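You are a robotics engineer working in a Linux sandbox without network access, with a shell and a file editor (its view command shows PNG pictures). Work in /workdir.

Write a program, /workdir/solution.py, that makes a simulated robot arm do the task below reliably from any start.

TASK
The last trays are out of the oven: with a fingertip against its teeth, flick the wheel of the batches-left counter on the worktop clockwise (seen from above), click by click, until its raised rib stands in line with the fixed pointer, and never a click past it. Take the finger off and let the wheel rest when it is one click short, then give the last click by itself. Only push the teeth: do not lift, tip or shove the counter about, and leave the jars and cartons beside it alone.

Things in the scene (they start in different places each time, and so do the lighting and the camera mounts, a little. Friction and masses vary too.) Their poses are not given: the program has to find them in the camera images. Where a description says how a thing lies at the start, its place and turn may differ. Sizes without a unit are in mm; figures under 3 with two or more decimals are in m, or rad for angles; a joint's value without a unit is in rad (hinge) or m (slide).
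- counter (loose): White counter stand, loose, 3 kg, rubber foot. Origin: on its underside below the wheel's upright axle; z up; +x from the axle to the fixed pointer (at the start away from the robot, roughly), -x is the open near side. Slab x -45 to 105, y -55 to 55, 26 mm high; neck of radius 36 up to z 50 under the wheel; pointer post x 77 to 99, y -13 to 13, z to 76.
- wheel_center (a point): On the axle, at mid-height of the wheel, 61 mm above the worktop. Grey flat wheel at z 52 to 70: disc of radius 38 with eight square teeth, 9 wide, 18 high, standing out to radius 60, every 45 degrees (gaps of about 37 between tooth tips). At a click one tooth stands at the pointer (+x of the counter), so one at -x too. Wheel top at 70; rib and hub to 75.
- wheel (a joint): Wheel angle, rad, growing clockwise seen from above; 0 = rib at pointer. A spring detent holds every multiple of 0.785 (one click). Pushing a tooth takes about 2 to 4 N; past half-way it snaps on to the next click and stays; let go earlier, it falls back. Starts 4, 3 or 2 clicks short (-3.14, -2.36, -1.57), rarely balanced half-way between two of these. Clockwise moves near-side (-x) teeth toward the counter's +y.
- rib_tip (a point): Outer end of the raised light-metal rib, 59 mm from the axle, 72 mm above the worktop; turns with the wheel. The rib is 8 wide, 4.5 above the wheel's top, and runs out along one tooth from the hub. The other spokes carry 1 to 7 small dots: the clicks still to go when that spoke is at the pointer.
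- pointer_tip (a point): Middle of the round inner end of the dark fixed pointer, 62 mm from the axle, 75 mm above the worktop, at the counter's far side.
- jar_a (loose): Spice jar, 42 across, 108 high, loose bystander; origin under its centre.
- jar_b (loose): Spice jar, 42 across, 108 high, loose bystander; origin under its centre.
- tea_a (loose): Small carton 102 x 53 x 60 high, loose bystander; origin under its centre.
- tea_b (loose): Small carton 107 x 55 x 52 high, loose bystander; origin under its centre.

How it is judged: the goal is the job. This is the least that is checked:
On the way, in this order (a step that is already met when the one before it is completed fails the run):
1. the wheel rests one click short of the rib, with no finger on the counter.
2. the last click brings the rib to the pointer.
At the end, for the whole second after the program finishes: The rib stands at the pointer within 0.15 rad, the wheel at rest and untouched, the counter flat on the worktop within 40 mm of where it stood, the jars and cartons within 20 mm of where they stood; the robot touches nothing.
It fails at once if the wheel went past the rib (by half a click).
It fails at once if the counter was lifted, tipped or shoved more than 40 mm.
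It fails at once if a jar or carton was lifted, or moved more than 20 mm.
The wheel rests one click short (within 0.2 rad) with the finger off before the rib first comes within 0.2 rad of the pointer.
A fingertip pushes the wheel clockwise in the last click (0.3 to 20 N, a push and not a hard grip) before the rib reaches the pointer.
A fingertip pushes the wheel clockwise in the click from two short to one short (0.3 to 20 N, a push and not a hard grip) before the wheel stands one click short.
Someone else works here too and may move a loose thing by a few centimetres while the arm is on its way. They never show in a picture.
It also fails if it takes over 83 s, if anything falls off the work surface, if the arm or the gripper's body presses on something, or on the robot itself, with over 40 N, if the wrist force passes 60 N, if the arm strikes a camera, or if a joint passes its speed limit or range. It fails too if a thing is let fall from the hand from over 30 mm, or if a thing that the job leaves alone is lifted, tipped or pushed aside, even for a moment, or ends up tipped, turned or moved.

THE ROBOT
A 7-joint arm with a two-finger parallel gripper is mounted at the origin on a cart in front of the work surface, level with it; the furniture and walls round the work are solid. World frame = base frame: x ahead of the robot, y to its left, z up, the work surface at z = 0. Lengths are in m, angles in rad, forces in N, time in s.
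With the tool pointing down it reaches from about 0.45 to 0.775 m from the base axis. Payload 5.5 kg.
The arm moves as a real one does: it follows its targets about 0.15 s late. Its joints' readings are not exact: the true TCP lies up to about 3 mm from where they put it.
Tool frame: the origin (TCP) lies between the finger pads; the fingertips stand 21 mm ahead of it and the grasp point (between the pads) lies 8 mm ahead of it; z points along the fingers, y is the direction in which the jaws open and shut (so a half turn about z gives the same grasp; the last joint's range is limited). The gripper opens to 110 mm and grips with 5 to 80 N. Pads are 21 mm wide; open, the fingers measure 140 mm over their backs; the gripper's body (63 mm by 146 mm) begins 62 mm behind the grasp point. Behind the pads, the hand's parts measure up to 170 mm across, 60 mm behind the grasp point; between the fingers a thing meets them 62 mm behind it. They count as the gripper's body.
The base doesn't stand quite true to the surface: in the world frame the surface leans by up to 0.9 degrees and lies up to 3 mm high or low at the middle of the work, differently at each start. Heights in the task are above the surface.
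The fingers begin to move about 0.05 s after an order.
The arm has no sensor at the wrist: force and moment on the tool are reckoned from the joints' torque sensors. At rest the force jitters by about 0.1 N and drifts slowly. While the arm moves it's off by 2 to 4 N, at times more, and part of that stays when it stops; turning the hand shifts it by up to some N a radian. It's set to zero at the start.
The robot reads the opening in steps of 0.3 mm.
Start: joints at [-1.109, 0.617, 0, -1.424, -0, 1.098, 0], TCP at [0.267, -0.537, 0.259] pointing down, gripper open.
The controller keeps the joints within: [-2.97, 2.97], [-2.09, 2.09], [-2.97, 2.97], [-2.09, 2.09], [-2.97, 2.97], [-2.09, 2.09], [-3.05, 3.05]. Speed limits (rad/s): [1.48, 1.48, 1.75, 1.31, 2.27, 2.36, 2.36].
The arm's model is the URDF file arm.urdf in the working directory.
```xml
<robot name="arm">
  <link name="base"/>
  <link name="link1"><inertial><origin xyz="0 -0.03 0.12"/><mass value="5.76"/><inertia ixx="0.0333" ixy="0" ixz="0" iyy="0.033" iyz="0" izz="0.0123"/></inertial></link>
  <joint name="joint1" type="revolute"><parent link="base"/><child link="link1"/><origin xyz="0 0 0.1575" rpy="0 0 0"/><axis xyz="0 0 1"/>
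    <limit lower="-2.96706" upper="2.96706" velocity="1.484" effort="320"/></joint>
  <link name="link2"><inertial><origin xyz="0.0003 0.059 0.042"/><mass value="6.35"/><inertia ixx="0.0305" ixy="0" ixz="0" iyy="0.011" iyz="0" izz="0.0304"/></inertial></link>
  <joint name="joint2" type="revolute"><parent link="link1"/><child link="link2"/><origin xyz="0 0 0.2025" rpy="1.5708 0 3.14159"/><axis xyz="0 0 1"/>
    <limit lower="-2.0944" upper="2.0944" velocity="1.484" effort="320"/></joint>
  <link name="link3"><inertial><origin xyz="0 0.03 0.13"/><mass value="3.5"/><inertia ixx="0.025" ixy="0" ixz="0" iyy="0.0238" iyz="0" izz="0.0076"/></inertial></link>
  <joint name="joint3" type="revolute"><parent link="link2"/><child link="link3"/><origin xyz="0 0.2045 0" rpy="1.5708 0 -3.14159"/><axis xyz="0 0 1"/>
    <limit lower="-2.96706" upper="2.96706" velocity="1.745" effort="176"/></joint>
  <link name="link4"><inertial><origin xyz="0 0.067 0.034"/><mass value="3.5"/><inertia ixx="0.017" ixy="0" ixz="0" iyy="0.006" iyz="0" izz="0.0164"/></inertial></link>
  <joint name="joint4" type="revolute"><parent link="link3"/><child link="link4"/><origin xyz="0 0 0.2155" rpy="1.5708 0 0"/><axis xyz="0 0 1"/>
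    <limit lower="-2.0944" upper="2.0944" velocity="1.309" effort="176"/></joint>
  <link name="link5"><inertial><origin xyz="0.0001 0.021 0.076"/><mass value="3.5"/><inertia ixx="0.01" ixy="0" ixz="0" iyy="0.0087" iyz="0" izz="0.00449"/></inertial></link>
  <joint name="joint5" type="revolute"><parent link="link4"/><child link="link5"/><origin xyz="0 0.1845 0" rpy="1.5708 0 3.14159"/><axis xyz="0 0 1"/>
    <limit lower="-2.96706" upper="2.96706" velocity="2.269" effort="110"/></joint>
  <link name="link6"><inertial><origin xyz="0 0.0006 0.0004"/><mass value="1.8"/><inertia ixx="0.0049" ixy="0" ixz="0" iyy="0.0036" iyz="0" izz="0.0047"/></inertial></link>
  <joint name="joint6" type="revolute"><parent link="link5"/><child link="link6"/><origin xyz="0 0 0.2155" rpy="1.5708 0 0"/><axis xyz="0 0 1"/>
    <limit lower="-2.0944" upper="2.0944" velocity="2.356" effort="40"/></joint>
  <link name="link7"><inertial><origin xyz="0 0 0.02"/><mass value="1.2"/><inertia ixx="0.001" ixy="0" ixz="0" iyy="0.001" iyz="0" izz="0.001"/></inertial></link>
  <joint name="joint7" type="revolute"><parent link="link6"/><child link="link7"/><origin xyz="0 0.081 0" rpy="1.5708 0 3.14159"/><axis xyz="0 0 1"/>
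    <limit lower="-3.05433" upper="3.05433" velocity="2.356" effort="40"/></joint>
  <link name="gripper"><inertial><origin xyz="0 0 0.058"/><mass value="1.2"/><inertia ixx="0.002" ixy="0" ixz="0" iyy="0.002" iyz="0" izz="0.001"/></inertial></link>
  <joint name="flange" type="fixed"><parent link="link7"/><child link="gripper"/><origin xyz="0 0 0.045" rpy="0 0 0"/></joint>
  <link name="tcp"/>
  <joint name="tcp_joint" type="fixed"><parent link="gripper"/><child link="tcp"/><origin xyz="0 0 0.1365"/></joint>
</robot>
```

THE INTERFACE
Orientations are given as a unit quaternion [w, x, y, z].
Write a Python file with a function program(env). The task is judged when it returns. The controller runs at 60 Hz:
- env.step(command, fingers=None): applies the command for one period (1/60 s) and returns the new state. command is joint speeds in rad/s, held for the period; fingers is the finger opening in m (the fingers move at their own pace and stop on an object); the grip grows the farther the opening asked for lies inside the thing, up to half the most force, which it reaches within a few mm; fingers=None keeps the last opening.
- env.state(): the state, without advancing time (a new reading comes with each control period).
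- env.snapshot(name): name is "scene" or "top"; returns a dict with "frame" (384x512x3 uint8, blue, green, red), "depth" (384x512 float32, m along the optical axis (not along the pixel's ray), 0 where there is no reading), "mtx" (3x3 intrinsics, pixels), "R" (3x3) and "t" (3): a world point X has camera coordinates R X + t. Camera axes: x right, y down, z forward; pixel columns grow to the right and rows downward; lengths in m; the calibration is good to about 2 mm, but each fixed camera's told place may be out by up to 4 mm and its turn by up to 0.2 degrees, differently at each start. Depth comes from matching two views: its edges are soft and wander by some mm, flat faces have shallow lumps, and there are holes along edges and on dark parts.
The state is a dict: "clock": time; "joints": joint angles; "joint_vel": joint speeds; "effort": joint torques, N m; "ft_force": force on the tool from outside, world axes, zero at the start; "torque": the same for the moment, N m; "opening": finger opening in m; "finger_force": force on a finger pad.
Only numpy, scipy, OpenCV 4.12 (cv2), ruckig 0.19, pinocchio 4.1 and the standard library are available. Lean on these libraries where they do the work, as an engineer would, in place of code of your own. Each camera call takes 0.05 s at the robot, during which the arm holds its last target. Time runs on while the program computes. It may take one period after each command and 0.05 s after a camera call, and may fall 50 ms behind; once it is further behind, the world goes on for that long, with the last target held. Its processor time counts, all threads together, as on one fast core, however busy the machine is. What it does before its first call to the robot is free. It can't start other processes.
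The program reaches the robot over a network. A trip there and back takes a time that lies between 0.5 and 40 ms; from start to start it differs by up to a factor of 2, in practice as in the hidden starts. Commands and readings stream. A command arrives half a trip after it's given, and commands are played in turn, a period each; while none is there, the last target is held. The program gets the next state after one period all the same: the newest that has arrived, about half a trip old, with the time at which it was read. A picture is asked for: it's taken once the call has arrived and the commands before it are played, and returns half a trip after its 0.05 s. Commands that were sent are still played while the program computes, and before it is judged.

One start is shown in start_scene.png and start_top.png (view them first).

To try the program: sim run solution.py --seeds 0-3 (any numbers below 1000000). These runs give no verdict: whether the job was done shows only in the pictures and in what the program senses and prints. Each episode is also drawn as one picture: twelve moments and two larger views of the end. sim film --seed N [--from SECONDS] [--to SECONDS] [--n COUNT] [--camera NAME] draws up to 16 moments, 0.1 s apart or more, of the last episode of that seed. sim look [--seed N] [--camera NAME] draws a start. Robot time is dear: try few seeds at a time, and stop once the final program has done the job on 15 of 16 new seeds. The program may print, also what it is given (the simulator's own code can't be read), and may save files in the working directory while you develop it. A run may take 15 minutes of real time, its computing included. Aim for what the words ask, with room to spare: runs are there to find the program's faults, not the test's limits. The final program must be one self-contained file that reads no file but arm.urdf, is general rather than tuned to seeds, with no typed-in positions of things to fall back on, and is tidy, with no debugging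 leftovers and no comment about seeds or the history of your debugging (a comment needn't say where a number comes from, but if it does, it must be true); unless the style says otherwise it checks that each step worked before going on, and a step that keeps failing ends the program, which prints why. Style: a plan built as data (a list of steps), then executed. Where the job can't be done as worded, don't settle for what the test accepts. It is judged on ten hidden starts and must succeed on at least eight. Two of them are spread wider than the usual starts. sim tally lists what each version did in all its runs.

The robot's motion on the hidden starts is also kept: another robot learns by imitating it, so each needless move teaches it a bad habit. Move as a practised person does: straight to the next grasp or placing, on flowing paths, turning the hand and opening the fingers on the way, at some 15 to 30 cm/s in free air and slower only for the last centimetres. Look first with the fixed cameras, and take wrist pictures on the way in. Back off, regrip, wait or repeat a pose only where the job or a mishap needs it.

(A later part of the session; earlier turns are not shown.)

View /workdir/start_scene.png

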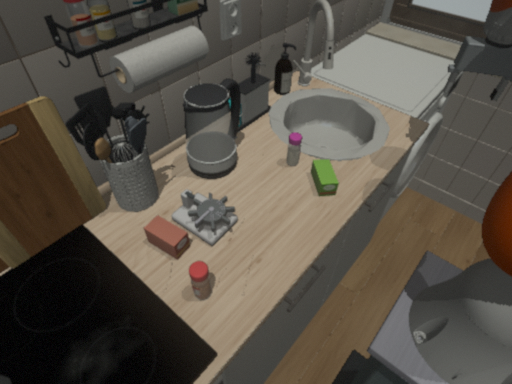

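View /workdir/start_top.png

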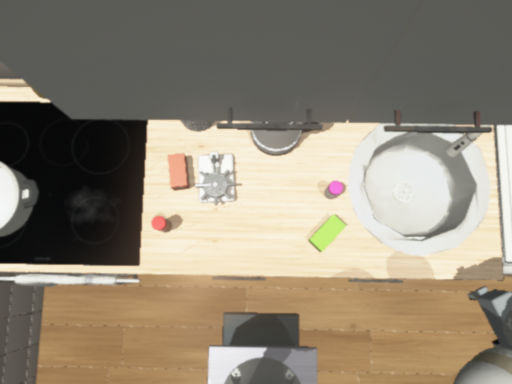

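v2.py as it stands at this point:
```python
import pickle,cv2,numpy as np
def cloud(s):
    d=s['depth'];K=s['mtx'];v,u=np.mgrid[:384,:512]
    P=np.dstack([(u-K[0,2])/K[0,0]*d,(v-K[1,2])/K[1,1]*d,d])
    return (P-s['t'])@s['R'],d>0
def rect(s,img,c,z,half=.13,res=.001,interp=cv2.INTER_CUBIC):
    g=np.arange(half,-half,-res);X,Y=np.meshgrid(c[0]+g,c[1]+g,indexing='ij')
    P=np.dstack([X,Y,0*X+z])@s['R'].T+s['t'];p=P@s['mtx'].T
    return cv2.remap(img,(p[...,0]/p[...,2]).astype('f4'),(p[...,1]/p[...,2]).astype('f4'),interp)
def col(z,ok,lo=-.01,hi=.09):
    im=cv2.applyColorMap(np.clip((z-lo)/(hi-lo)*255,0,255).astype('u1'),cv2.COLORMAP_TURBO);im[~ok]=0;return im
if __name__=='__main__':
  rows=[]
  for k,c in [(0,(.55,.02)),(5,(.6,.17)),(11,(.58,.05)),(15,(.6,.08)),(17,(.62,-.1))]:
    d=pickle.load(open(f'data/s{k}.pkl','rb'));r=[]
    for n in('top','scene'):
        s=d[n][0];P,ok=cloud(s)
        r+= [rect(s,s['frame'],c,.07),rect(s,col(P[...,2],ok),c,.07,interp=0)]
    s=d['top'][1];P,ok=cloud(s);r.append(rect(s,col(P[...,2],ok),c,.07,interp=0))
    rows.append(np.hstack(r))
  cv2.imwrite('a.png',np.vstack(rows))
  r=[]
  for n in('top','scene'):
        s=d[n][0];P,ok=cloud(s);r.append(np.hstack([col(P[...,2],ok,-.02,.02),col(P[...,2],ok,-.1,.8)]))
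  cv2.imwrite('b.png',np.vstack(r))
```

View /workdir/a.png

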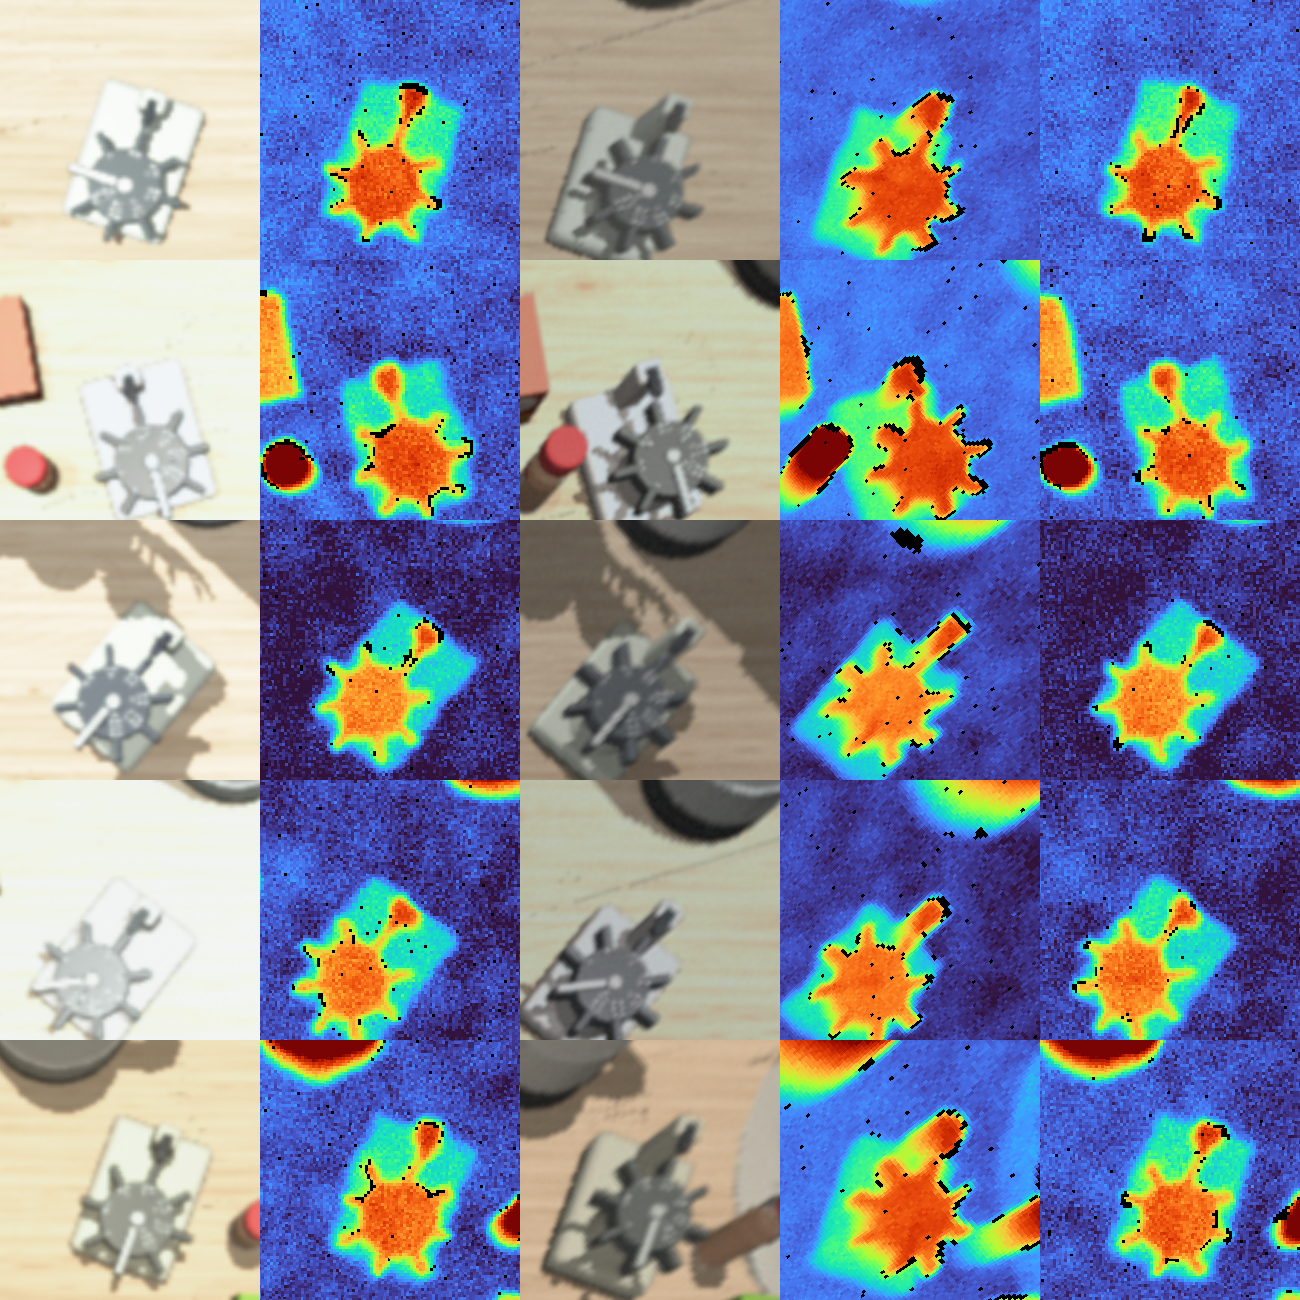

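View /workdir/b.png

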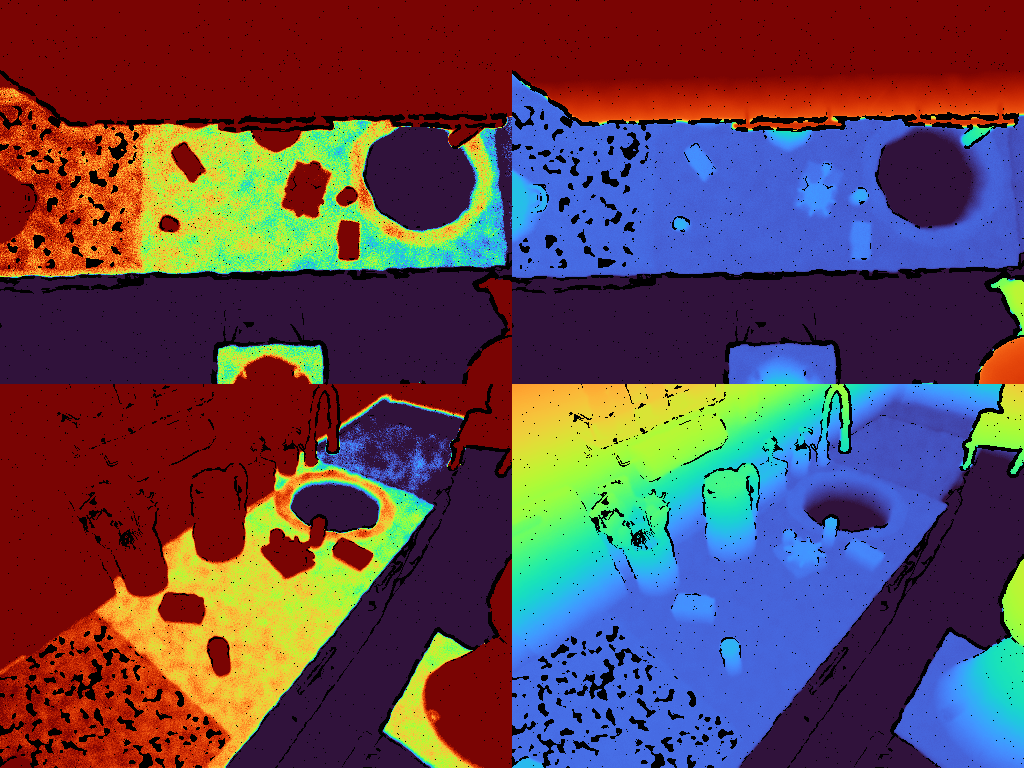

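```bash
cd /workdir; cat > probe2.py <<'E'
import numpy as np, pickle, pinocchio as pin
from scipy.spatial.transform import Rotation as Ro
m=pin.buildModelFromUrdf('arm.urdf');D=m.createData();F=m.getFrameId('tcp')
def fk(q):
    pin.framesForwardKinematics(m,D,q);return D.oMf[F].copy()
def ik(q,p,yaw):
    R=Ro.from_euler('z',yaw).as_matrix()@np.diag([-1.,1,-1]);q=q.copy()
    for _ in range(60):
        T=fk(q);e=np.r_[p-T.translation,pin.log3(R@T.rotation.T)]
        J=pin.computeFrameJacobian(m,D,q,F,pin.LOCAL_WORLD_ALIGNED);J[:,2]=0
        q+=.3*np.linalg.pinv(J)@e
    return q
def program(env):
    q=env.state()['joints'];print(fk(q));out=[];log=[]
    for p,yaw,T in (((.45,.25,.33),-.85,3.5),((.45,.25,.33),.72,1.5)):
        g=ik(q if out else np.r_[.5,q[1:]],np.array(p),yaw);n=int(T*60);q0=q
        for i in range(1,n+30):
            s=min(i/n,1);s=s**3*(10-15*s+6*s*s);qn=q0+(g-q0)*s
            st=env.step((qn-q)*60,0.002);q=qn;log.append((q,st))
        print(g,st['joints']-g,st['opening'],st['finger_force'],st['ft_force'])
        out.append((st,env.snapshot('scene'),env.snapshot('top')))
    pickle.dump((out,log),open('data/hand.pkl','wb'))
E
sim run probe2.py --seeds 0; ls -R pics; cat > v3.py <<'E'
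import pickle,cv2,numpy as np
from v2 import *
out,log=pickle.load(open('data/hand.pkl','rb'))
r=[]
for st,s,t in out:
    p=s['mtx']@(s['R']@[.45,.25,.37]+s['t']);u,v=(p[:2]/p[2]).astype(int)
    r.append(cv2.resize(cv2.convertScaleAbs(s['frame'][v-80:v+80,u-80:u+80],alpha=1.5),None,fx=4,fy=4,interpolation=cv2.INTER_CUBIC))
cv2.imwrite('a.png',np.hstack(r))
d=pickle.load(open('data/s0.pkl','rb'))
for n in('top','scene'):
  P,ok=cloud(d[n][0]);P=P[ok];P=P[(abs(P[:,1])<.3)&(P[:,0]>.4)]
  for z in np.arange(.1,1,.05):
    Q=P[(P[:,2]>z+.02)&(P[:,2]<z+.07)]
    if len(Q)>10:print(n,round(z+.02,2),np.percentile(Q[:,0],1).round(3))
E
python v3.py
```

View /workdir/a.png

```text
seed 0: ran (7.47 s)
  peaks (forces smoothed over 0.04 s; joint_speed as a share of its limit): {'wrist_N': 1.1, 'joint_speed': 0.81}
  printed:
      R =
      -0.445541    0.895261 0.000742651
        0.89526    0.445542 -0.00145734
    -0.00163558 1.55616e-05   -0.999999
      p =   0.26734 -0.537153  0.258514
    
    [ 5.07080425e-01  3.61030968e-01  2.34552843e-05 -1.62243420e+00
     -1.17440174e-05  1.15812483e+00  1.35710856e+00] [ 3.00638960e-05 -2.21512549e-07 -2.05491324e-05 -1.57300236e-05
     -3.03575834e-06  2.31977827e-05 -4.05980653e-05] 0.002052 0.0 [-2.87863065  0.19935272 -0.4293045 ]
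    [ 5.07080425e-01  3.61030968e-01  2.34552843e-05 -1.62243420e+00
     -1.17440165e-05  1.15812483e+00 -2.12891440e-01] [ 2.50273069e-06  1.41359922e-05 -2.06583482e-05  1.49397930e-05
     -1.86184190e-05  2.17305240e-05  2.49149429e-05] 0.002052 0.0 [-7.93776056 -7.42542047 -0.79964489]
seed 0 drawn, picture: /workdir/pics/film_21_0.png
1 run
pics:
film_21_0.png
top 0.12 0.735
top 0.17 0.737
top 0.22 0.721
top 0.47 0.665
top 0.52 0.638
top 0.57 0.635
top 0.62 0.61
top 0.67 0.603
top 0.72 0.632
top 0.77 0.633
top 0.82 0.634
top 0.87 0.634
top 0.92 0.634
top 0.97 0.634
scene 0.12 0.729
scene 0.17 0.733
scene 0.22 0.74
scene 0.27 0.797
scene 0.32 0.854
scene 0.37 0.876
scene 0.42 0.866
scene 0.47 0.868
scene 0.52 0.883
```

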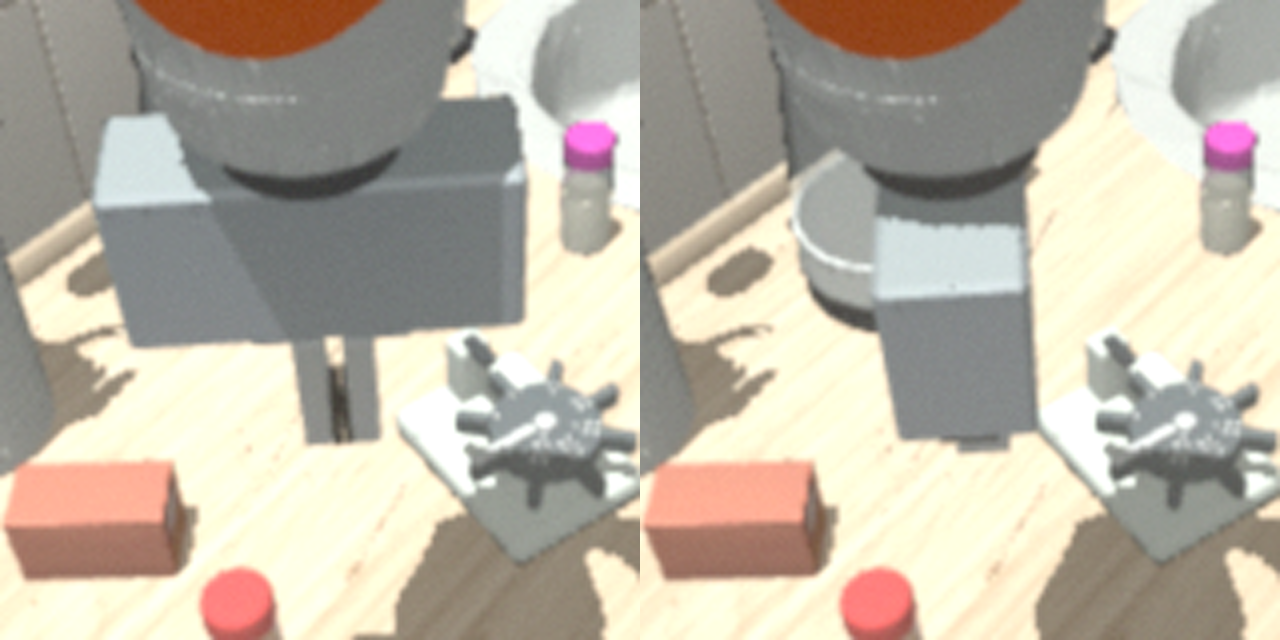

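```bash
cd /workdir; cat > solution.py <<'E'
"""Flick the wheel of the batches-left counter clockwise until its rib is at the pointer.

The counter is found by fitting its shape to the depth pictures, and the rib by its
brightness. The shut fingers then run one small loop per click: into the gap behind
a tooth, along the wheel's tangent, out of the next gap and back. The wheel is read
again after every loop.
"""
from dataclasses import dataclass, replace

import cv2
import numpy as np
import pinocchio as pin
from ruckig import InputParameter, Ruckig, Trajectory
from scipy.interpolate import BSpline
from scipy.ndimage import map_coordinates
from scipy.optimize import least_squares

cv2.setNumThreads(1)

DT = 1 / 60
CLICK = np.pi / 4

# The counter, in its own frame.
DISC_R, TOOTH_R, TOOTH_HALF = 0.038, 0.060, 0.0045
WHEEL_BOTTOM, WHEEL_TOP, RIB_TOP = 0.052, 0.070, 0.0745

# The hand, shut: half sizes along tool x and y, and lengths along tool z.
FINGER_GAP = 0.002
FINGERS_HALF = np.array([0.0105, 0.016])
BODY_HALF = np.array([0.032, 0.085])
TIP_AHEAD, FINGER_LENGTH = 0.021, 0.073

# The part of the worktop that is searched: what the arm reaches, and a margin.
AREA_LOW, AREA_HIGH = np.array([0.36, -0.44]), np.array([0.86, 0.48])
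CELL = 0.005


class Failure(Exception):
    """A step did not work; the message says why."""


def wrap(angle, period=2 * np.pi):
    return (angle + period / 2) % period - period / 2


def rot2(angle):
    c, s = np.cos(angle), np.sin(angle)
    return np.array([[c, -s], [s, c]])


def bearing(vector):
    return np.arctan2(vector[..., 1], vector[..., 0])


# ---------------------------------------------------------------- seeing

@dataclass
class Counter:
    """The counter as seen. Angles are anticlockwise from the world's x axis."""
    axle: np.ndarray
    base_z: float
    yaw: float
    tooth: float            # direction of any one tooth
    rib: float = np.nan

    @property
    def clicks_to_go(self):
        return (wrap(self.rib - self.yaw - 2 * CLICK) + 2 * CLICK) / CLICK


def box_distance(offsets, halves):
    """Signed distance to a box, from the offsets to its middle along each axis."""
    gaps = [np.abs(o) - h for o, h in zip(offsets, halves)]
    outside = np.sqrt(sum(np.maximum(g, 0) ** 2 for g in gaps))
    return outside + np.minimum(np.maximum.reduce(gaps), 0)


def counter_distance(points, x, y, base_z, yaw, tooth):
    """Signed distance from world points to the counter's surface."""
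    flat = points[:, :2] - (x, y)
    u, v = (flat @ rot2(yaw)).T
    h = points[:, 2] - base_z
    radius = np.hypot(u, v)
    off_tooth = wrap(bearing(flat) - tooth, CLICK)
    wheel_h, wheel_half = h - (WHEEL_TOP + WHEEL_BOTTOM) / 2, (WHEEL_TOP - WHEEL_BOTTOM) / 2
    return np.minimum.reduce([
        box_distance((u - 0.030, v, h), (0.075, 0.055, 0.026)),       # slab
        box_distance((radius, h), (0.036, 0.050)),                    # neck
        box_distance((u - 0.088, v, h), (0.011, 0.013, 0.076)),       # pointer post
        box_distance((radius, wheel_h), (DISC_R, wheel_half)),
        box_distance((radius * np.cos(off_tooth), radius * np.sin(off_tooth), wheel_h),
                     (TOOTH_R, TOOTH_HALF, wheel_half))])


def height_classes(height):
    """Three layers: worktop, slab and wheel level."""
    return np.stack([np.abs(height) < 0.012, np.abs(height - 0.026) < 0.012,
                     np.abs(height - WHEEL_TOP) < 0.012], axis=-1).astype(np.float32)


def counter_template(yaw, cells=24):
    """The counter from above, as votes for and against each height class."""
    axis = np.arange(-cells, cells + 1) * CELL
    flat = np.stack(np.meshgrid(axis, axis, indexing="ij"), axis=-1) @ rot2(yaw)
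    u, v = flat[..., 0], flat[..., 1]
    radius = np.hypot(u, v)
    slab = box_distance((u - 0.030, v), (0.075, 0.055))
    post = box_distance((u - 0.088, v), (0.011, 0.013)) < 0
    height = np.where((radius < DISC_R + CELL / 2) | post, WHEEL_TOP, np.where(slab < 0, 0.026, 0))
    votes = 2 * height_classes(height) - 1
    votes[slab > 0.018] = 0
    votes[(radius > DISC_R + CELL / 2) & (radius < TOOTH_R), 2] = 0
    return votes


TEMPLATES = {yaw: counter_template(yaw) for yaw in np.radians(np.arange(-180, 180, 10))}


class View:
    """One picture, with the world points it shows over the worktop."""

    def __init__(self, shot, plane=None):
        self.shot = shot
        self.grey = cv2.cvtColor(shot["frame"], cv2.COLOR_BGR2GRAY).astype(np.float32)
        self.origin = -shot["R"].T @ shot["t"]
        rows, cols = np.nonzero(shot["depth"] > 0)
        pixels = np.stack([cols, rows, np.ones_like(rows)]) * shot["depth"][rows, cols]
        x, y, z = shot["R"].T @ np.linalg.inv(shot["mtx"]) @ pixels + self.origin[:, None]
        keep = ((x > AREA_LOW[0]) & (x < AREA_HIGH[0]) & (y > AREA_LOW[1]) & (y < AREA_HIGH[1])
                & (z > -0.025) & (z < 0.40))
        self.points = np.column_stack([x[keep], y[keep], z[keep]])
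        self.plane = self.fit_worktop() if plane is None else plane
        self.height = self.points[:, 2] - self.worktop_z(self.points[:, :2])

    def fit_worktop(self):
        points = self.points[::7]
        basis = np.column_stack([points[:, :2], np.ones(len(points))])
        plane = np.zeros(3)
        for band in (0.020, 0.010, 0.006, 0.004, 0.004):
            near = np.abs(points[:, 2] - basis @ plane) < band
            if near.sum() < 100:
                raise Failure("the worktop is not in sight")
            plane = np.linalg.lstsq(basis[near], points[near, 2], rcond=None)[0]
        return plane

    def worktop_z(self, xy):
        return xy @ self.plane[:2] + self.plane[2]

    def hide_fingers(self, tip, heading):
        local = (self.points[:, :2] - tip[:2]) @ rot2(heading - np.pi / 2)
        keep = (box_distance(local.T, FINGERS_HALF) > 0.009) | (self.points[:, 2] < tip[2] - 0.015)
        self.points, self.height = self.points[keep], self.height[keep]

    def search(self, near=None):
        """Rough place of the counter: anywhere, or close to where it last stood."""
        if near is None:
            low, high, yaws = AREA_LOW - 0.05, AREA_HIGH + 0.05, list(TEMPLATES)
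        else:
            low, high = near.axle - 0.20, near.axle + 0.20
            yaws = [yaw for yaw in TEMPLATES if abs(wrap(yaw - near.yaw)) < 0.5]
        shape = np.round((high - low) / CELL).astype(int)
        cells = np.round((self.points[:, :2] - low) / CELL).astype(int)
        keep = np.all((cells >= 0) & (cells < shape), axis=1) & (self.height < 0.13)
        top = np.full(shape, -1.0)
        np.maximum.at(top, tuple(cells[keep].T), self.height[keep])
        classes = height_classes(top)
        scores = np.array([cv2.matchTemplate(classes, TEMPLATES[yaw], cv2.TM_CCORR) for yaw in yaws])
        best, *corner = np.unravel_index(scores.argmax(), scores.shape)
        axle = low + (np.array(corner) + len(TEMPLATES[yaws[best]]) // 2) * CELL
        return Counter(axle, self.worktop_z(axle), yaws[best], yaws[best])

    def fit(self, rough):
        """The counter fitted to this view's points, or None if it does not show well."""
        flat = self.points[:, :2] - rough.axle
        radius = np.hypot(*flat.T)
        u, v = (flat @ rot2(rough.yaw)).T
        on_stand = box_distance((u - 0.030, v), (0.075, 0.055)) < 0.012
        body = (on_stand | (radius < TOOTH_R + 0.012)) & (self.height > 0.018) & (self.height < 0.085)
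        teeth = body & (radius > DISC_R + 0.005) & (radius < TOOTH_R) & (self.height > 0.045)
        if body.sum() < 500 or teeth.sum() < 30:
            return None
        points = self.points[body][::1 + body.sum() // 1800]
        tooth = np.angle(np.exp(8j * bearing(flat[teeth])).sum()) / 8
        result = least_squares(
            lambda p: counter_distance(points, *p), [*rough.axle, rough.base_z, rough.yaw, tooth],
            loss="soft_l1", f_scale=0.002, x_scale=[1, 1, 1, 15, 20], ftol=1e-4, max_nfev=15)
        if np.mean(np.abs(result.fun) < 0.005) < 0.7:
            return None
        return Counter(result.x[:2], *result.x[2:])

    def sample(self, points):
        """Brightness at world points; NaN where something nearer hides them."""
        pixels = (points @ self.shot["R"].T + self.shot["t"]) @ self.shot["mtx"].T
        where = [pixels[..., 1] / pixels[..., 2], pixels[..., 0] / pixels[..., 2]]
        depth = map_coordinates(self.shot["depth"], where, order=0)
        hidden = (depth > 0) & (depth < pixels[..., 2] - 0.015)
        return np.where(hidden, np.nan, map_coordinates(self.grey, where, order=1))

    def find_rib(self, counter):
        """Direction of the one spoke that is a bright ridge, or NaN if none stands out."""
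        along, across = np.meshgrid(np.arange(0.014, 0.0351, 0.0015), np.arange(-11, 12) * 0.001)
        spokes = counter.tooth + CLICK * np.arange(8)
        flat = np.array([np.stack([along, across], axis=-1) @ rot2(a).T for a in spokes]) + counter.axle
        level = np.full(flat.shape[:-1] + (1,), counter.base_z + RIB_TOP)
        light = np.log(self.sample(np.concatenate([flat, level], axis=-1)) + 5)
        ridge = light[:, 7:-7] - np.maximum(light[:, :-14], light[:, 14:])
        contrast = np.median(np.nan_to_num(ridge), axis=2).max(axis=1)
        second, best = np.sort(contrast)[-2:]
        self.contrast = contrast
        return spokes[contrast.argmax()] if best > max(0.08, 1.6 * second) else np.nan
E
cat > t1.py <<'E'
import pickle,time,numpy as np
from solution import *
np.set_printoptions(precision=1,suppress=True,linewidth=200)
D=[]
for k in range(20):
    d=pickle.load(open(f'data/s{k}.pkl','rb'));R={}
    for n in('top','scene'):
        R[n]=[]
        for i,s in enumerate(d[n]):
            t=time.process_time();v=View(s);t1=time.process_time();r=v.search();t2=time.process_time();c=v.fit(r);t3=time.process_time()
            if c is None: print(k,n,'none',r);continue
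            c.rib=v.find_rib(c);R[n].append(np.r_[c.axle*1e3,c.base_z*1e3,np.degrees([c.yaw,wrap(c.tooth-c.yaw,CLICK)]),c.clicks_to_go,(c.base_z-v.worktop_z(c.axle))*1e3])
        inl=np.mean(np.abs(counter_distance(v.points[(np.hypot(*(v.points[:,:2]-c.axle).T)<.07)&(v.height>.018)],*c.axle,c.base_z,c.yaw,c.tooth))<.005)
        print(k,n.ljust(5),np.mean(R[n],0),np.std(R[n],0)[:5],'rib',np.sort(v.contrast)[-2:]*100,'inl %.2f'%inl,np.array([t1-t,t2-t1,t3-t2])*1e3)
    D.append(np.mean(R['top'],0)-np.mean(R['scene'],0))
print(np.array(D));print(np.nanmean(D,0),np.nanstd(D,0))
E
OMP_NUM_THREADS=1 python t1.py
```

```text
0 top   [496.   28.    1.8 -20.3   3.1   2.1  -0.8] [0.6 1.  0.2 0.3 1.2] rib [12.4 30.2] inl 0.78 [ 27.5 572.   35.9]
0 scene [487.2  21.9   3.  -18.2  -0.2   2.    0.1] [0.4 0.5 0.4 0.5 0.8] rib [ 7.3 38.3] inl 0.89 [ 17.6 575.6  28.3]
1 top   [578.2  55.   -0.    1.4  20.5   3.5  -0.9] [0.4 0.2 0.4 0.6 0.7] rib [10.2 33.4] inl 0.78 [ 16.1 570.7  22.4]
1 scene [580.1  47.   -0.5   2.3  19.6   3.4  -0.9] [0.5 0.2 0.2 0.3 1. ] rib [ 1.  36.2] inl 0.87 [ 17.6 601.7  36.8]
2 top   [550.6  38.    1.9 -36.5   3.4   3.1   0.2] [0.8 1.9 0.1 1.2 1.2] rib [ 9.6 27.8] inl 0.74 [ 17.5 571.9  36.1]
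2 scene [547.3  34.5  -4.  -35.6   1.1   3.    0.5] [0.2 0.1 0.1 0.3 0.2] rib [15.5 42.7] inl 0.89 [ 17.3 576.2  25.7]
3 top   [529.1  41.   -1.1 -11.2  -0.3   4.    0.5] [0.6 0.1 0.3 0.7 0.8] rib [ 3.8 13.1] inl 0.72 [ 19.3 577.1  35.6]
3 scene [531.9  39.7  -0.  -10.7  -0.7   4.    0.1] [0.6 0.2 0.3 0.1 0.6] rib [-0.1 28.6] inl 0.89 [ 15.8 584.3  20.7]
4 top   [601.4 127.2  -2.2 -19.2   0.7   3.   -2.3] [0.8 1.3 0.1 1.3 1.9] rib [ 5.6 24.7] inl 0.77 [ 18.8 572.2  29.9]
4 scene [604.2 123.3   6.4 -19.3  -0.7   3.   -0.9] [0.2 0.3 0.3 0.4 0.4] rib [ 5.7 44.9] inl 0.89 [ 16.7 562.4  25.1]
5 top   [529.6 151.9  -0.1  17.4  -1.7   4.   -0.9] [0.3 1.2 0.2 1.  0.5] rib [ 2.8 12.8] inl 0.77 [ 24.9 565.4  38.5]
5 scene [531.3 148.2   4.6  17.   -1.7   4.   -1.1] [0.4 0.3 0.1 0.3 0.4] rib [ 7.8 41.4] inl 0.89 [ 14.5 552.5  19.3]
6 top   [561.2  11.4   6.4 -11.9   0.6   2.   -0.8] [0.3 0.5 0.4 0.8 1.5] rib [ 4.2 18.7] inl 0.77 [ 16.7 579.2  43.8]
6 scene [562.2  10.2   6.5 -12.9   1.1   2.   -0.2] [0.3 0.1 0.1 0.  0.4] rib [ 6.  34.6] inl 0.89 [ 16.3 562.3  32.8]
7 top   [571.9 178.2   5.3   0.2   6.8   3.5  -0.5] [ 0.8  0.4  0.   1.2 19.7] rib [ 7.9 34. ] inl 0.78 [ 16.6 522.5  33.4]
7 scene [569.6 171.8   0.7   1.   22.    3.5  -1.1] [0.4 0.1 0.1 0.3 0.1] rib [ 6.9 42.6] inl 0.90 [ 13.8 536.7  20.3]
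8 top   [530.6  69.4   5.   16.    1.5   2.   -0.2] [0.4 0.9 0.3 0.8 0.6] rib [ 1.7 11.4] inl 0.74 [ 16.3 586.8  24.6]
8 scene [534.6  69.3   4.   18.8  -0.9   2.   -0.8] [0.2 0.2 0.2 0.3 0.3] rib [ 3.8 37.6] inl 0.90 [ 14.9 489.   20. ]
9 top   [503.5 -51.8   4.2  15.6  17.8   2.4  -0.7] [0.7 0.6 0.1 1.9 2.1] rib [ 2.9 14.9] inl 0.75 [ 18.6 593.8  28.4]
9 scene [500.6 -54.4  -1.1  16.2  17.5   2.4   0.2] [0.4 0.4 0.4 0.3 0.5] rib [ 3.  39.1] inl 0.92 [ 19.8 597.8  30. ]
10 top   [556.2  -1.1   4.6 -24.5   0.7   3.   -1.5] [1.5 2.1 0.5 1.5 1.3] rib [ 5.8 25.9] inl 0.77 [ 17.8 612.   40.5]
10 scene [555.7  -7.7   4.  -23.3  -0.4   3.    0.1] [0.4 0.1 0.2 0.2 0.4] rib [ 4.5 34.6] inl 0.88 [ 19.3 575.1  31.2]
11 top   [528.4  69.   -5.8 -38.4   0.3   4.    0.9] [0.1 1.1 0.3 0.8 0.7] rib [11.5 41.4] inl 0.79 [ 18.6 591.8  50.6]
11 scene [533.6  62.7  -5.1 -40.1  -0.    4.   -0.3] [0.3 0.4 0.3 0.1 0.2] rib [12.9 53.3] inl 0.89 [ 19.  559.2  29.5]
12 top   [585.1 184.4   0.7 -14.1  13.1   3.3  -1.1] [0.4 0.3 0.  0.7 0.5] rib [10.6 32.1] inl 0.76 [ 17.  569.6  54.3]
12 scene [585.5 175.3   0.1 -13.9  13.    3.3  -1.6] [0.5 0.3 0.2 0.7 1. ] rib [10.  60.2] inl 0.89 [ 19.6 560.   26. ]
13 top   [508.9  21.9   4.7  -1.8   1.8   4.   -0.9] [0.1 2.3 0.2 2.  3.1] rib [ 6.3 21.7] inl 0.81 [ 18.1 577.   36.5]
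13 scene [504.9  18.    2.6  -3.   -0.8   4.   -0.5] [0.2 0.3 0.2 0.2 0.7] rib [10.4 44.1] inl 0.90 [ 19.9 524.8  31.7]
14 top   [509.5  89.5  -1.7  12.2 -10.7   2.8  -0.4] [0.5 0.3 0.2 0.6 1.4] rib [ 6.2 31.1] inl 0.79 [ 13.3 525.8  31.2]
14 scene [512.9  84.2   0.4  12.4 -11.7   2.7  -0.6] [0.1 0.  0.2 0.1 0.6] rib [ 2.4 35. ] inl 0.91 [ 17.2 589.6  23.5]
15 top   [531.1 123.4  -3.2 -38.6   0.4   3.   -1.1] [0.9 0.9 0.2 0.8 1.2] rib [ 2.2 15.4] inl 0.78 [ 17.2 620.7  51.8]
15 scene [530.6 112.2  -3.5 -38.5  -0.1   3.   -0.4] [0.3 0.2 0.2 0.5 0.5] rib [ 6.9 43.1] inl 0.89 [ 20.5 657.1  36.8]
16 top   [466.4  44.8   7.8   2.6   0.8   3.    0. ] [0.6 1.1 0.4 2.3 3.1] rib [ 4.4 23.7] inl 0.77 [ 15.7 549.3  52.7]
16 scene [469.6  45.8   1.3   3.6   0.3   3.   -0.2] [0.1 0.2 0.2 0.4 0.3] rib [ 6.6 37.3] inl 0.91 [ 19.6 536.3  33. ]
17 top   [ 572.4 -106.8   -1.2  -21.     1.7    4.     0.2] [0.5 0.3 0.3 0.8 2.2] rib [ 9.2 31.7] inl 0.76 [ 19.7 532.9  40.2]
17 scene [ 577.1 -107.5    2.3  -19.4    1.     4.     0.5] [0.3 0.3 0.1 0.4 0.6] rib [ 8.  35.7] inl 0.90 [ 18.1 590.   27.5]
18 top   [533.3  68.7  -3.2 -15.    1.7   2.   -0.5] [0.2 1.9 0.1 1.9 1.9] rib [12.1 30.2] inl 0.76 [ 16.  551.   54.3]
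18 scene [528.3  59.8   3.9 -15.5   0.    2.   -0.6] [0.2 0.5 0.2 0.5 0.3] rib [ 5.5 29.4] inl 0.89 [ 13.5 435.8  22.8]
19 top   [555.6 203.    0.6 -21.    3.6   3.1  -2. ] [0.9 1.  0.4 0.5 1.5] rib [ 8.2 30.6] inl 0.78 [ 14.5 576.6  31.5]
19 scene [551.1 192.2   1.1 -18.   -0.4   3.   -1.4] [0.4 0.2 0.2 0.4 0.6] rib [ 9.9 58. ] inl 0.90 [ 15.4 557.   21.1]
[[  8.7   6.1  -1.3  -2.1   3.3   0.1  -0.9]
 [ -1.9   8.    0.4  -0.9   0.9   0.   -0. ]
 [  3.3   3.5   6.   -0.9   2.3   0.1  -0.3]
 [ -2.8   1.3  -1.1  -0.5   0.3   0.    0.5]
 [ -2.8   3.9  -8.6   0.1   1.5   0.   -1.4]
 [ -1.7   3.7  -4.8   0.5   0.    0.    0.2]
 [ -1.1   1.2  -0.1   1.   -0.6  -0.   -0.6]
 [  2.3   6.4   4.7  -0.8 -15.2  -0.    0.5]
 [ -4.    0.    1.1  -2.8   2.3   0.1   0.6]
 [  2.9   2.6   5.3  -0.6   0.3   0.   -0.8]
 [  0.5   6.6   0.6  -1.2   1.2   0.   -1.5]
 [ -5.2   6.2  -0.6   1.6   0.3   0.    1.2]
 [ -0.3   9.    0.6  -0.2   0.1   0.    0.5]
 [  4.    3.9   2.1   1.2   2.6   0.1  -0.4]
 [ -3.4   5.3  -2.1  -0.2   1.    0.    0.2]
 [  0.5  11.1   0.2  -0.    0.5   0.   -0.7]
 [ -3.1  -1.    6.5  -0.9   0.5   0.    0.2]
 [ -4.7   0.7  -3.4  -1.6   0.7   0.   -0.3]
 [  5.    8.9  -7.1   0.5   1.6   0.    0.1]
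 [  4.4  10.8  -0.5  -3.1   4.1   0.1  -0.6]]
[ 0.   4.9 -0.1 -0.6  0.4  0.  -0.2] [3.7 3.5 3.9 1.2 3.8 0.  0.7]
```

```bash
cd /workdir; cat > t2.py <<'E'
import pickle,numpy as np,cv2
from solution import *
from v2 import rect
rows=[]
for k in (1,9,12,14,15):
    d=pickle.load(open(f'data/s{k}.pkl','rb'));r=[]
    for n in('top','scene'):
        s=d[n][0];v=View(s);c=v.fit(v.search())
        im=rect(s,s['frame'],c.axle,c.base_z+.072,half=.11,res=.0008)
        px=lambda p:tuple(int(x) for x in((.11-(p-c.axle))/.0008)[::-1])
        cv2.circle(im,px(c.axle),2,(0,0,255),-1)
        for a in range(8):cv2.circle(im,px(c.axle+rot2(c.tooth+a*CLICK)@[.06,0]),2,(0,0,255),-1)
        cv2.circle(im,px(c.axle+rot2(c.yaw)@[.088,0]),2,(0,255,0),-1);r.append(im)
    rows.append(np.vstack(r))
cv2.imwrite('a.png',np.hstack(rows))
out,log=pickle.load(open('data/hand.pkl','rb'))
q=np.array([l[0] for l in log]);m=np.array([l[1]['joints'] for l in log]);t=np.array([l[1]['clock'] for l in log])
from scipy.signal import lfilter
for j in (0,3,6):
  best=[]
  for dl in range(0,11):
    for tau in np.arange(.01,.2,.01):
        a=np.exp(-DT/tau);y=lfilter([0]*dl+[1-a],[1,-a],q[:,j]-q[0,j])+q[0,j];best.append((np.abs(y-m[:,j])[:235 if j<6 else 999].std(),dl,tau))
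  print(j,sorted(best)[:3])
print(np.array([l[1]['ft_force'] for l in log])[::15].round(1))
E
python t2.py
```

View /workdir/a.png

```text
0 [(np.float64(0.0003198490352556881), 4, np.float64(0.08)), (np.float64(0.000724237996468746), 7, np.float64(0.03)), (np.float64(0.0008669648872391806), 3, np.float64(0.09999999999999999))]
3 [(np.float64(6.815951435404824e-05), 4, np.float64(0.08)), (np.float64(8.323522135255217e-05), 3, np.float64(0.09999999999999999)), (np.float64(0.0001046617639040322), 7, np.float64(0.03))]
6 [(np.float64(0.0006573775072598458), 4, np.float64(0.08)), (np.float64(0.0016958255382553587), 3, np.float64(0.09999999999999999)), (np.float64(0.0027443612768598704), 5, np.float64(0.060000000000000005))]
[[ 0.1  0.  -0. ]
 [-0.5 -0.6 -0.1]
 [-1.6 -1.4 -1.1]
 [-1.9 -0.2 -0.6]
 [-1.1 -0.9 -0.8]
 [-0.9 -1.4  0.3]
 [-0.7 -0.6 -0.1]
 [-0.   0.1 -2. ]
 [-1.3  0.8 -0.9]
 [-2.2  0.7 -0.1]
 [-1.1  0.4 -0.7]
 [-1.8  1.4 -1. ]
 [-2.1  0.9 -1.1]
 [-1.9  0.4  0.2]
 [-3.2  0.5 -0.2]
 [-3.   0.3 -0.5]
 [-2.9  0.2 -0.5]
 [-3.3 -0.  -1.3]
 [-4.5 -0.3 -0.4]
 [-6.  -2.1 -0.9]
 [-8.1 -4.1 -0.6]
 [-8.2 -5.6 -0.4]
 [-8.4 -7.2 -0.6]
 [-8.  -7.3 -0.8]]
```

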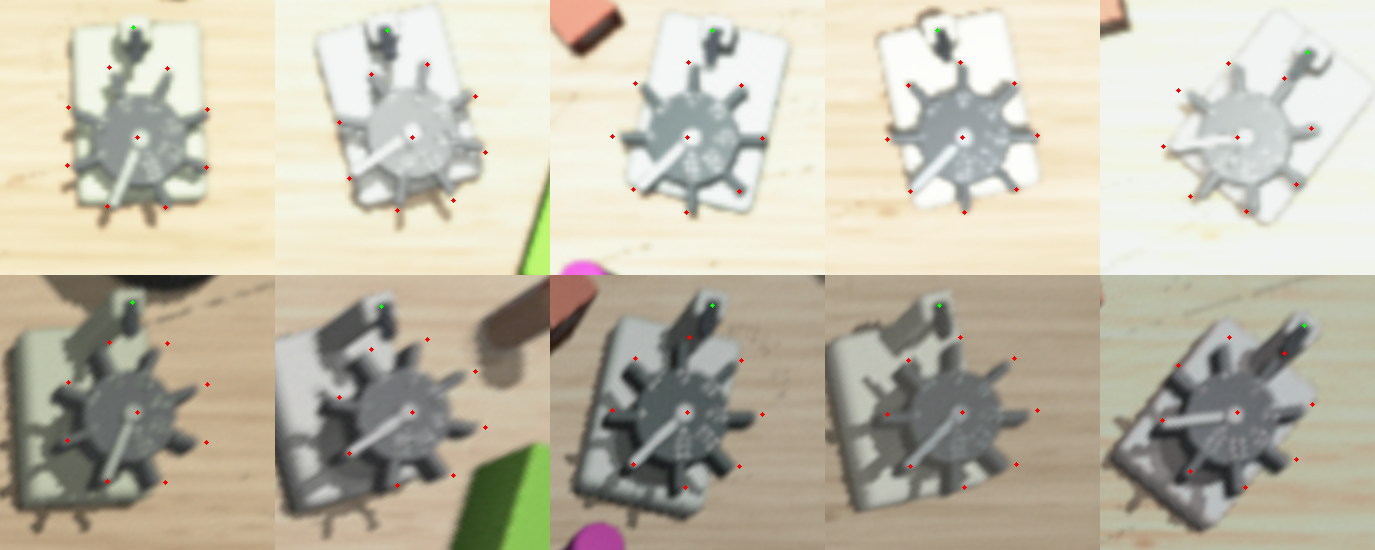

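```bash
cd /workdir; python - <<'E'
s=open('solution.py').read()
a=s.index('TEMPLATES = ');b=s.index('class View')
s=s[:a]+'''def rib_template(direction, cells=33):
    """The light hub and rib on the grey disc, at a pixel per mm, and the disc as a mask."""
    axis = np.arange(-cells, cells + 1)
    flat = np.stack(np.meshgrid(axis, axis, indexing="ij"), axis=-1) @ rot2(direction)
    u, v = flat[..., 0], flat[..., 1]
    radius = np.hypot(u, v)
    edge = np.minimum(radius - 8, box_distance((u - 30, v), (30, 4)))
    return np.clip(0.5 - edge / 4, 0, 1).astype(np.float32), (radius <= cells).astype(np.float32)


YAWS = np.radians(np.arange(-180, 180, 10))
TEMPLATES = np.array([counter_template(yaw) for yaw in YAWS])


'''+s[b:]
a=s.index('    def search');b=s.index('    def fit(self')
s=s[:a]+'''    def search(self, near=None):
        """Rough place of the counter: anywhere, or close to where it last stood."""
        half = TEMPLATES.shape[1] // 2
        low = AREA_LOW - half * CELL
        cells = np.round((self.points[:, :2] - low) / CELL).astype(int)
        top = np.full(np.round((AREA_HIGH - low) / CELL).astype(int) + half + 1, -1.0)
        below = self.height < 0.13
        np.maximum.at(top, tuple(cells[below].T), self.height[below])
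        classes = height_classes(top)
        wheel_level = cv2.blur(classes[..., 2], (13, 13))[half:-half, half:-half]
        places = np.argwhere(wheel_level > 0.3)
        if near is not None:
            places = places[np.linalg.norm(AREA_LOW + places * CELL - near.axle, axis=1) < 0.09]
        if not len(places):
            return None
        places = places[np.argsort(-wheel_level[tuple(places.T)])[:600 if near is None else 100]]
        windows = np.array([classes[i:i + 2 * half + 1, j:j + 2 * half + 1].ravel() for i, j in places])
        scores = windows @ TEMPLATES.reshape(len(YAWS), -1).T
        place, turn = np.unravel_index(scores.argmax(), scores.shape)
        axle = AREA_LOW + places[place] * CELL
        return Counter(axle, self.worktop_z(axle), YAWS[turn], YAWS[turn])

'''+s[b:]
a=s.index('    def find_rib')
s=s[:a]+'''    def find_rib(self, counter):
        """Picks the spoke that bears the rib and centres the axle on the hub; None if unclear."""
        slack = 7
        axis = np.arange(-33 - slack, 34 + slack) * 0.001
        x, y = np.meshgrid(counter.axle[0] + axis, counter.axle[1] + axis, indexing="ij")
        light = np.log(self.sample(np.dstack([x, y, np.full_like(x, counter.base_z + RIB_LEVEL)])) + 5)
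        if np.isnan(light).mean() > 0.25:
            return None
        light = np.nan_to_num(light, nan=np.nanmedian(light)).astype(np.float32)
        light -= cv2.morphologyEx(light, cv2.MORPH_OPEN, np.ones((19, 19)))     # evens out shadows
        spokes = counter.tooth + CLICK * np.arange(8)
        matches = np.array([cv2.matchTemplate(light, shape, cv2.TM_CCOEFF_NORMED, mask=disc)
                            for shape, disc in map(rib_template, spokes)])
        second, best = np.sort(matches.max(axis=(1, 2)))[-2:]
        self.contrast = second, best
        if not best > max(0.5, second + 0.12):
            return None
        spoke, *shift = np.unravel_index(matches.argmax(), matches.shape)
        return replace(counter, axle=counter.axle + (np.array(shift) - slack) * 0.001, rib=spokes[spoke])
'''
s=s.replace("RIB_TOP = 0.052, 0.070, 0.0745","RIB_LEVEL = 0.052, 0.070, 0.0735")
open('solution.py','w').write(s)
t=open('t1.py').read()
t=t.replace("c.rib=v.find_rib(c);","c0=c;c=v.find_rib(c);t4=time.process_time()\n            if c is None: print(k,n,'norib',v.contrast);continue\n            ").replace("t3-t2]","t3-t2,t4-t3]").replace("'inl %.2f'%inl","(c.axle-c0.axle)*1e3")
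open('t1.py','w').write(t)
E
OMP_NUM_THREADS=1 python t1.py
```

```text
0 top   [495.6  26.    1.8 -20.3   3.1   2.1  -0.8] [0.2 0.4 0.2 0.3 1.2] rib [49.8 75. ] [0. 0.] [10.   7.7 19.7 73.9]
0 scene [487.6  26.6   3.  -18.2  -0.2   2.   -0. ] [0.1 0.4 0.4 0.5 0.8] rib [47.  81.5] [0. 6.] [ 8.9 11.7 14.5 58.9]
1 top   [576.5  53.   -0.    1.4  20.5   3.5  -0.9] [0.3 0.2 0.4 0.6 0.7] rib [53.4 83. ] [-2. -2.] [ 9.8  9.  12.6 86.4]
1 scene [578.1  51.3  -0.5   2.3  19.6   3.4  -0.9] [0.5 0.4 0.2 0.3 1. ] rib [47.6 88.5] [-2.  4.] [11.9 13.8 23.1 98.1]
2 top   [550.3  35.3   1.9 -36.5   3.4   3.1   0.2] [0.2 0.2 0.1 1.2 1.2] rib [48.  73.4] [-1.  0.] [10.   8.6 23.6 64.2]
2 scene [545.3  40.5  -4.  -35.6   1.1   3.    0.4] [0.2 0.1 0.1 0.3 0.2] rib [51.7 81.6] [-2.  6.] [14.  16.5 20.4 88.2]
3 top   [528.8  38.6  -1.1 -11.2  -0.3   4.    0.5] [0.5 0.4 0.3 0.7 0.8] rib [50.7 71.8] [ 1. -3.] [14.5 12.5 38.4 78.3]
3 scene [528.6  43.7  -0.  -10.7  -0.7   4.    0.1] [0.2 0.2 0.3 0.1 0.6] rib [52.5 88.3] [-3.  4.] [11.7 13.7 22.3 81.5]
4 top   [602.4 127.2  -2.2 -19.2   0.7   3.   -2.3] [0.2 0.2 0.1 1.3 1.9] rib [46.9 86.5] [ 2. -2.] [11.8 14.1 26.7 81. ]
4 scene [602.2 128.6   6.4 -19.3  -0.7   3.   -0.9] [0.2 0.3 0.3 0.4 0.4] rib [44.3 85.2] [-2.  5.] [14.2 16.  24.8 84.1]
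5 top   [528.3 148.6  -0.1  17.4  -1.7   4.   -0.8] [0.3 0.1 0.2 1.  0.5] rib [46.7 75.3] [-2. -5.] [13.8 13.3 36.8 82.3]
5 scene [529.6 150.2   4.6  17.   -1.7   4.   -1.1] [0.4 0.3 0.1 0.3 0.4] rib [47.2 80.9] [-2.  2.] [11.   9.7 11.1 62.1]
6 top   [561.5  11.    6.4 -11.9   0.6   2.   -0.8] [0.2 0.  0.4 0.8 1.5] rib [47.8 75.7] [ 0. -1.] [12.7 13.3 33.4 89.3]
6 scene [562.6  15.2   6.5 -12.9   1.1   2.   -0.3] [0.3 0.1 0.1 0.  0.4] rib [44.5 84. ] [0. 5.] [13.9 14.1 29.3 83.7]
7 top   [570.5 174.9   5.3   0.2   6.8   3.5  -0.5] [ 0.2  0.2  0.   1.2 19.7] rib [54.  81.4] [ 0. -3.] [11.4  8.8 21.5 58.2]
7 scene [567.3 175.4   0.7   1.   22.    3.5  -1.1] [0.6 0.3 0.1 0.3 0.1] rib [51.4 83.7] [-2.  4.] [14.2 13.7 21.1 85.9]
8 top   [530.3  71.4   5.   16.    1.5   2.   -0.2] [0.1 0.1 0.3 0.8 0.6] rib [44.7 74.5] [0. 2.] [12.6 12.7 21.5 87.4]
8 scene [533.   74.3   4.   18.8  -0.9   2.   -0.8] [0.3 0.7 0.2 0.3 0.3] rib [49.8 85.9] [-2.  6.] [14.4 16.  19.6 84.9]
9 top   [506.5 -49.5   4.2  15.6  17.8   2.4  -0.6] [0.1 0.4 0.1 1.9 2.1] rib [48.7 67.1] [2. 3.] [12.3 11.  25.6 84.2]
9 scene [499.6 -50.1  -1.1  16.2  17.5   2.4   0.1] [0.4 0.3 0.4 0.3 0.5] rib [40.8 86.5] [-1.  4.] [13.2 15.8 27.9 84.3]
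10 top   [555.5  -4.7   4.6 -24.5   0.7   3.   -1.4] [0.3 0.4 0.5 1.5 1.3] rib [47.4 84.1] [ 0. -5.] [13.4 10.9 27.  84.8]
10 scene [553.7  -1.3   4.  -23.3  -0.4   3.   -0. ] [0.4 0.5 0.2 0.2 0.4] rib [47.7 87.6] [-2.  6.] [14.3 17.8 26.9 82.8]
11 top   [529.4  68.6  -5.8 -38.4   0.3   4.    0.9] [0.1 0.2 0.3 0.8 0.7] rib [53.1 77.4] [1. 1.] [14.5 11.7 57.8 92.6]
11 scene [531.2  68.7  -5.1 -40.1  -0.    4.   -0.3] [0.3 0.5 0.3 0.1 0.2] rib [44.1 81. ] [-2.  5.] [14.1 16.1 28.2 84. ]
12 top   [584.5 182.    0.7 -14.1  13.1   3.3  -1.1] [0.  0.2 0.  0.7 0.5] rib [47.9 77.8] [-1. -2.] [11.3 14.2 44.5 77.8]
12 scene [583.8 179.    0.1 -13.9  13.    3.3  -1.5] [0.2 0.3 0.2 0.7 1. ] rib [51.8 83.4] [-2.  4.] [12.1 16.  34.4 85.7]
13 top   [507.9  20.3   4.7  -1.8   1.8   4.   -0.9] [0.1 0.6 0.2 2.  3.1] rib [49.7 76.5] [-1. -3.] [12.5 12.5 35.3 87.8]
13 scene [503.5  20.3   2.6  -3.   -0.8   4.   -0.5] [0.3 0.2 0.2 0.2 0.7] rib [48.9 83.8] [-2.  3.] [12.9 14.5 30.  72.9]
14 top   [509.5  88.8  -1.7  12.2 -10.7   2.8  -0.4] [0.5 0.2 0.2 0.6 1.4] rib [46.2 85.1] [0. 0.] [10.5  9.9 20.2 71.8]
14 scene [510.6  88.5   0.4  12.4 -11.7   2.7  -0.6] [0.3 0.5 0.2 0.1 0.6] rib [49.4 89.2] [-3.  5.] [10.  13.9 16.7 78.5]
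15 top   [530.8 119.4  -3.2 -38.6   0.4   3.   -1.1] [0.5 0.1 0.2 0.8 1.2] rib [39.3 76.5] [ 0. -3.] [11.3 12.2 30.2 75.1]
15 scene [528.9 116.6  -3.5 -38.5  -0.1   3.   -0.5] [0.2 0.3 0.2 0.5 0.5] rib [47.4 85.1] [-2.  4.] [11.3 14.  22.5 77.4]
16 top   [466.4  43.1   7.8   2.6   0.8   3.   -0. ] [0.4 0.4 0.4 2.3 3.1] rib [44.6 84.8] [-1. -1.] [15.6  9.3 53.5 82.4]
16 scene [468.9  50.4   1.3   3.6   0.3   3.   -0.2] [0.5 0.5 0.2 0.4 0.3] rib [45.4 87.9] [-1.  5.] [14.8 16.2 27.8 87. ]
17 top   [ 570.1 -106.5   -1.2  -21.     1.7    4.     0.3] [0.1 0.4 0.3 0.8 2.2] rib [50.1 80.3] [-3.  1.] [12.5 13.3 40.2 88.2]
17 scene [ 574.8 -102.5    2.3  -19.4    1.     4.     0.5] [0.3 0.5 0.1 0.4 0.6] rib [45.3 84.7] [-2.  5.] [13.5 18.4 27.1 85.3]
18 top   [531.9  65.4  -3.2 -15.    1.7   2.   -0.4] [0.3 0.6 0.1 1.9 1.9] rib [48.9 71.2] [-1. -2.] [14.4 15.  58.  88.2]
18 scene [527.3  65.1   3.9 -15.5   0.    2.   -0.6] [0.2 0.1 0.2 0.5 0.3] rib [47.  82.6] [-1.  5.] [13.2 13.2 26.1 85.9]
19 top   [553.9 198.7   0.6 -21.    3.6   3.1  -1.9] [0.5 0.1 0.4 0.5 1.5] rib [47.1 81.9] [-2. -3.] [14.7 11.5 39.6 88.5]
19 scene [549.5 196.2   1.1 -18.   -0.4   3.   -1.4] [0.2 0.2 0.2 0.4 0.6] rib [49.  82.6] [-2.  4.] [13.7 13.8 17.8 86. ]
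[[  8.1  -0.6  -1.3  -2.1   3.3   0.1  -0.8]
 [ -1.6   1.7   0.4  -0.9   0.9   0.    0. ]
 [  5.   -5.1   6.   -0.9   2.3   0.1  -0.2]
 [  0.2  -5.1  -1.1  -0.5   0.3   0.    0.4]
 [  0.2  -1.5  -8.6   0.1   1.5   0.   -1.4]
 [ -1.3  -1.7  -4.8   0.5   0.    0.    0.3]
 [ -1.1  -4.2  -0.1   1.   -0.6  -0.   -0.6]
 [  3.3  -0.6   4.7  -0.8 -15.2  -0.    0.7]
 [ -2.7  -3.    1.1  -2.8   2.3   0.1   0.6]
 [  6.9   0.6   5.3  -0.6   0.3   0.   -0.8]
 [  1.8  -3.4   0.6  -1.2   1.2   0.   -1.4]
 [ -1.9  -0.1  -0.6   1.6   0.3   0.    1.1]
 [  0.7   3.    0.6  -0.2   0.1   0.    0.5]
 [  4.4  -0.1   2.1   1.2   2.6   0.1  -0.4]
 [ -1.    0.3  -2.1  -0.2   1.    0.    0.2]
 [  1.9   2.8   0.2  -0.    0.5   0.   -0.6]
 [ -2.5  -7.3   6.5  -0.9   0.5   0.    0.2]
 [ -4.7  -4.   -3.4  -1.6   0.7   0.   -0.2]
 [  4.7   0.3  -7.1   0.5   1.6   0.    0.2]
 [  4.4   2.5  -0.5  -3.1   4.1   0.1  -0.5]]
[ 1.2 -1.3 -0.1 -0.6  0.4  0.  -0.1] [3.4 2.8 3.9 1.2 3.8 0.  0.7]
```

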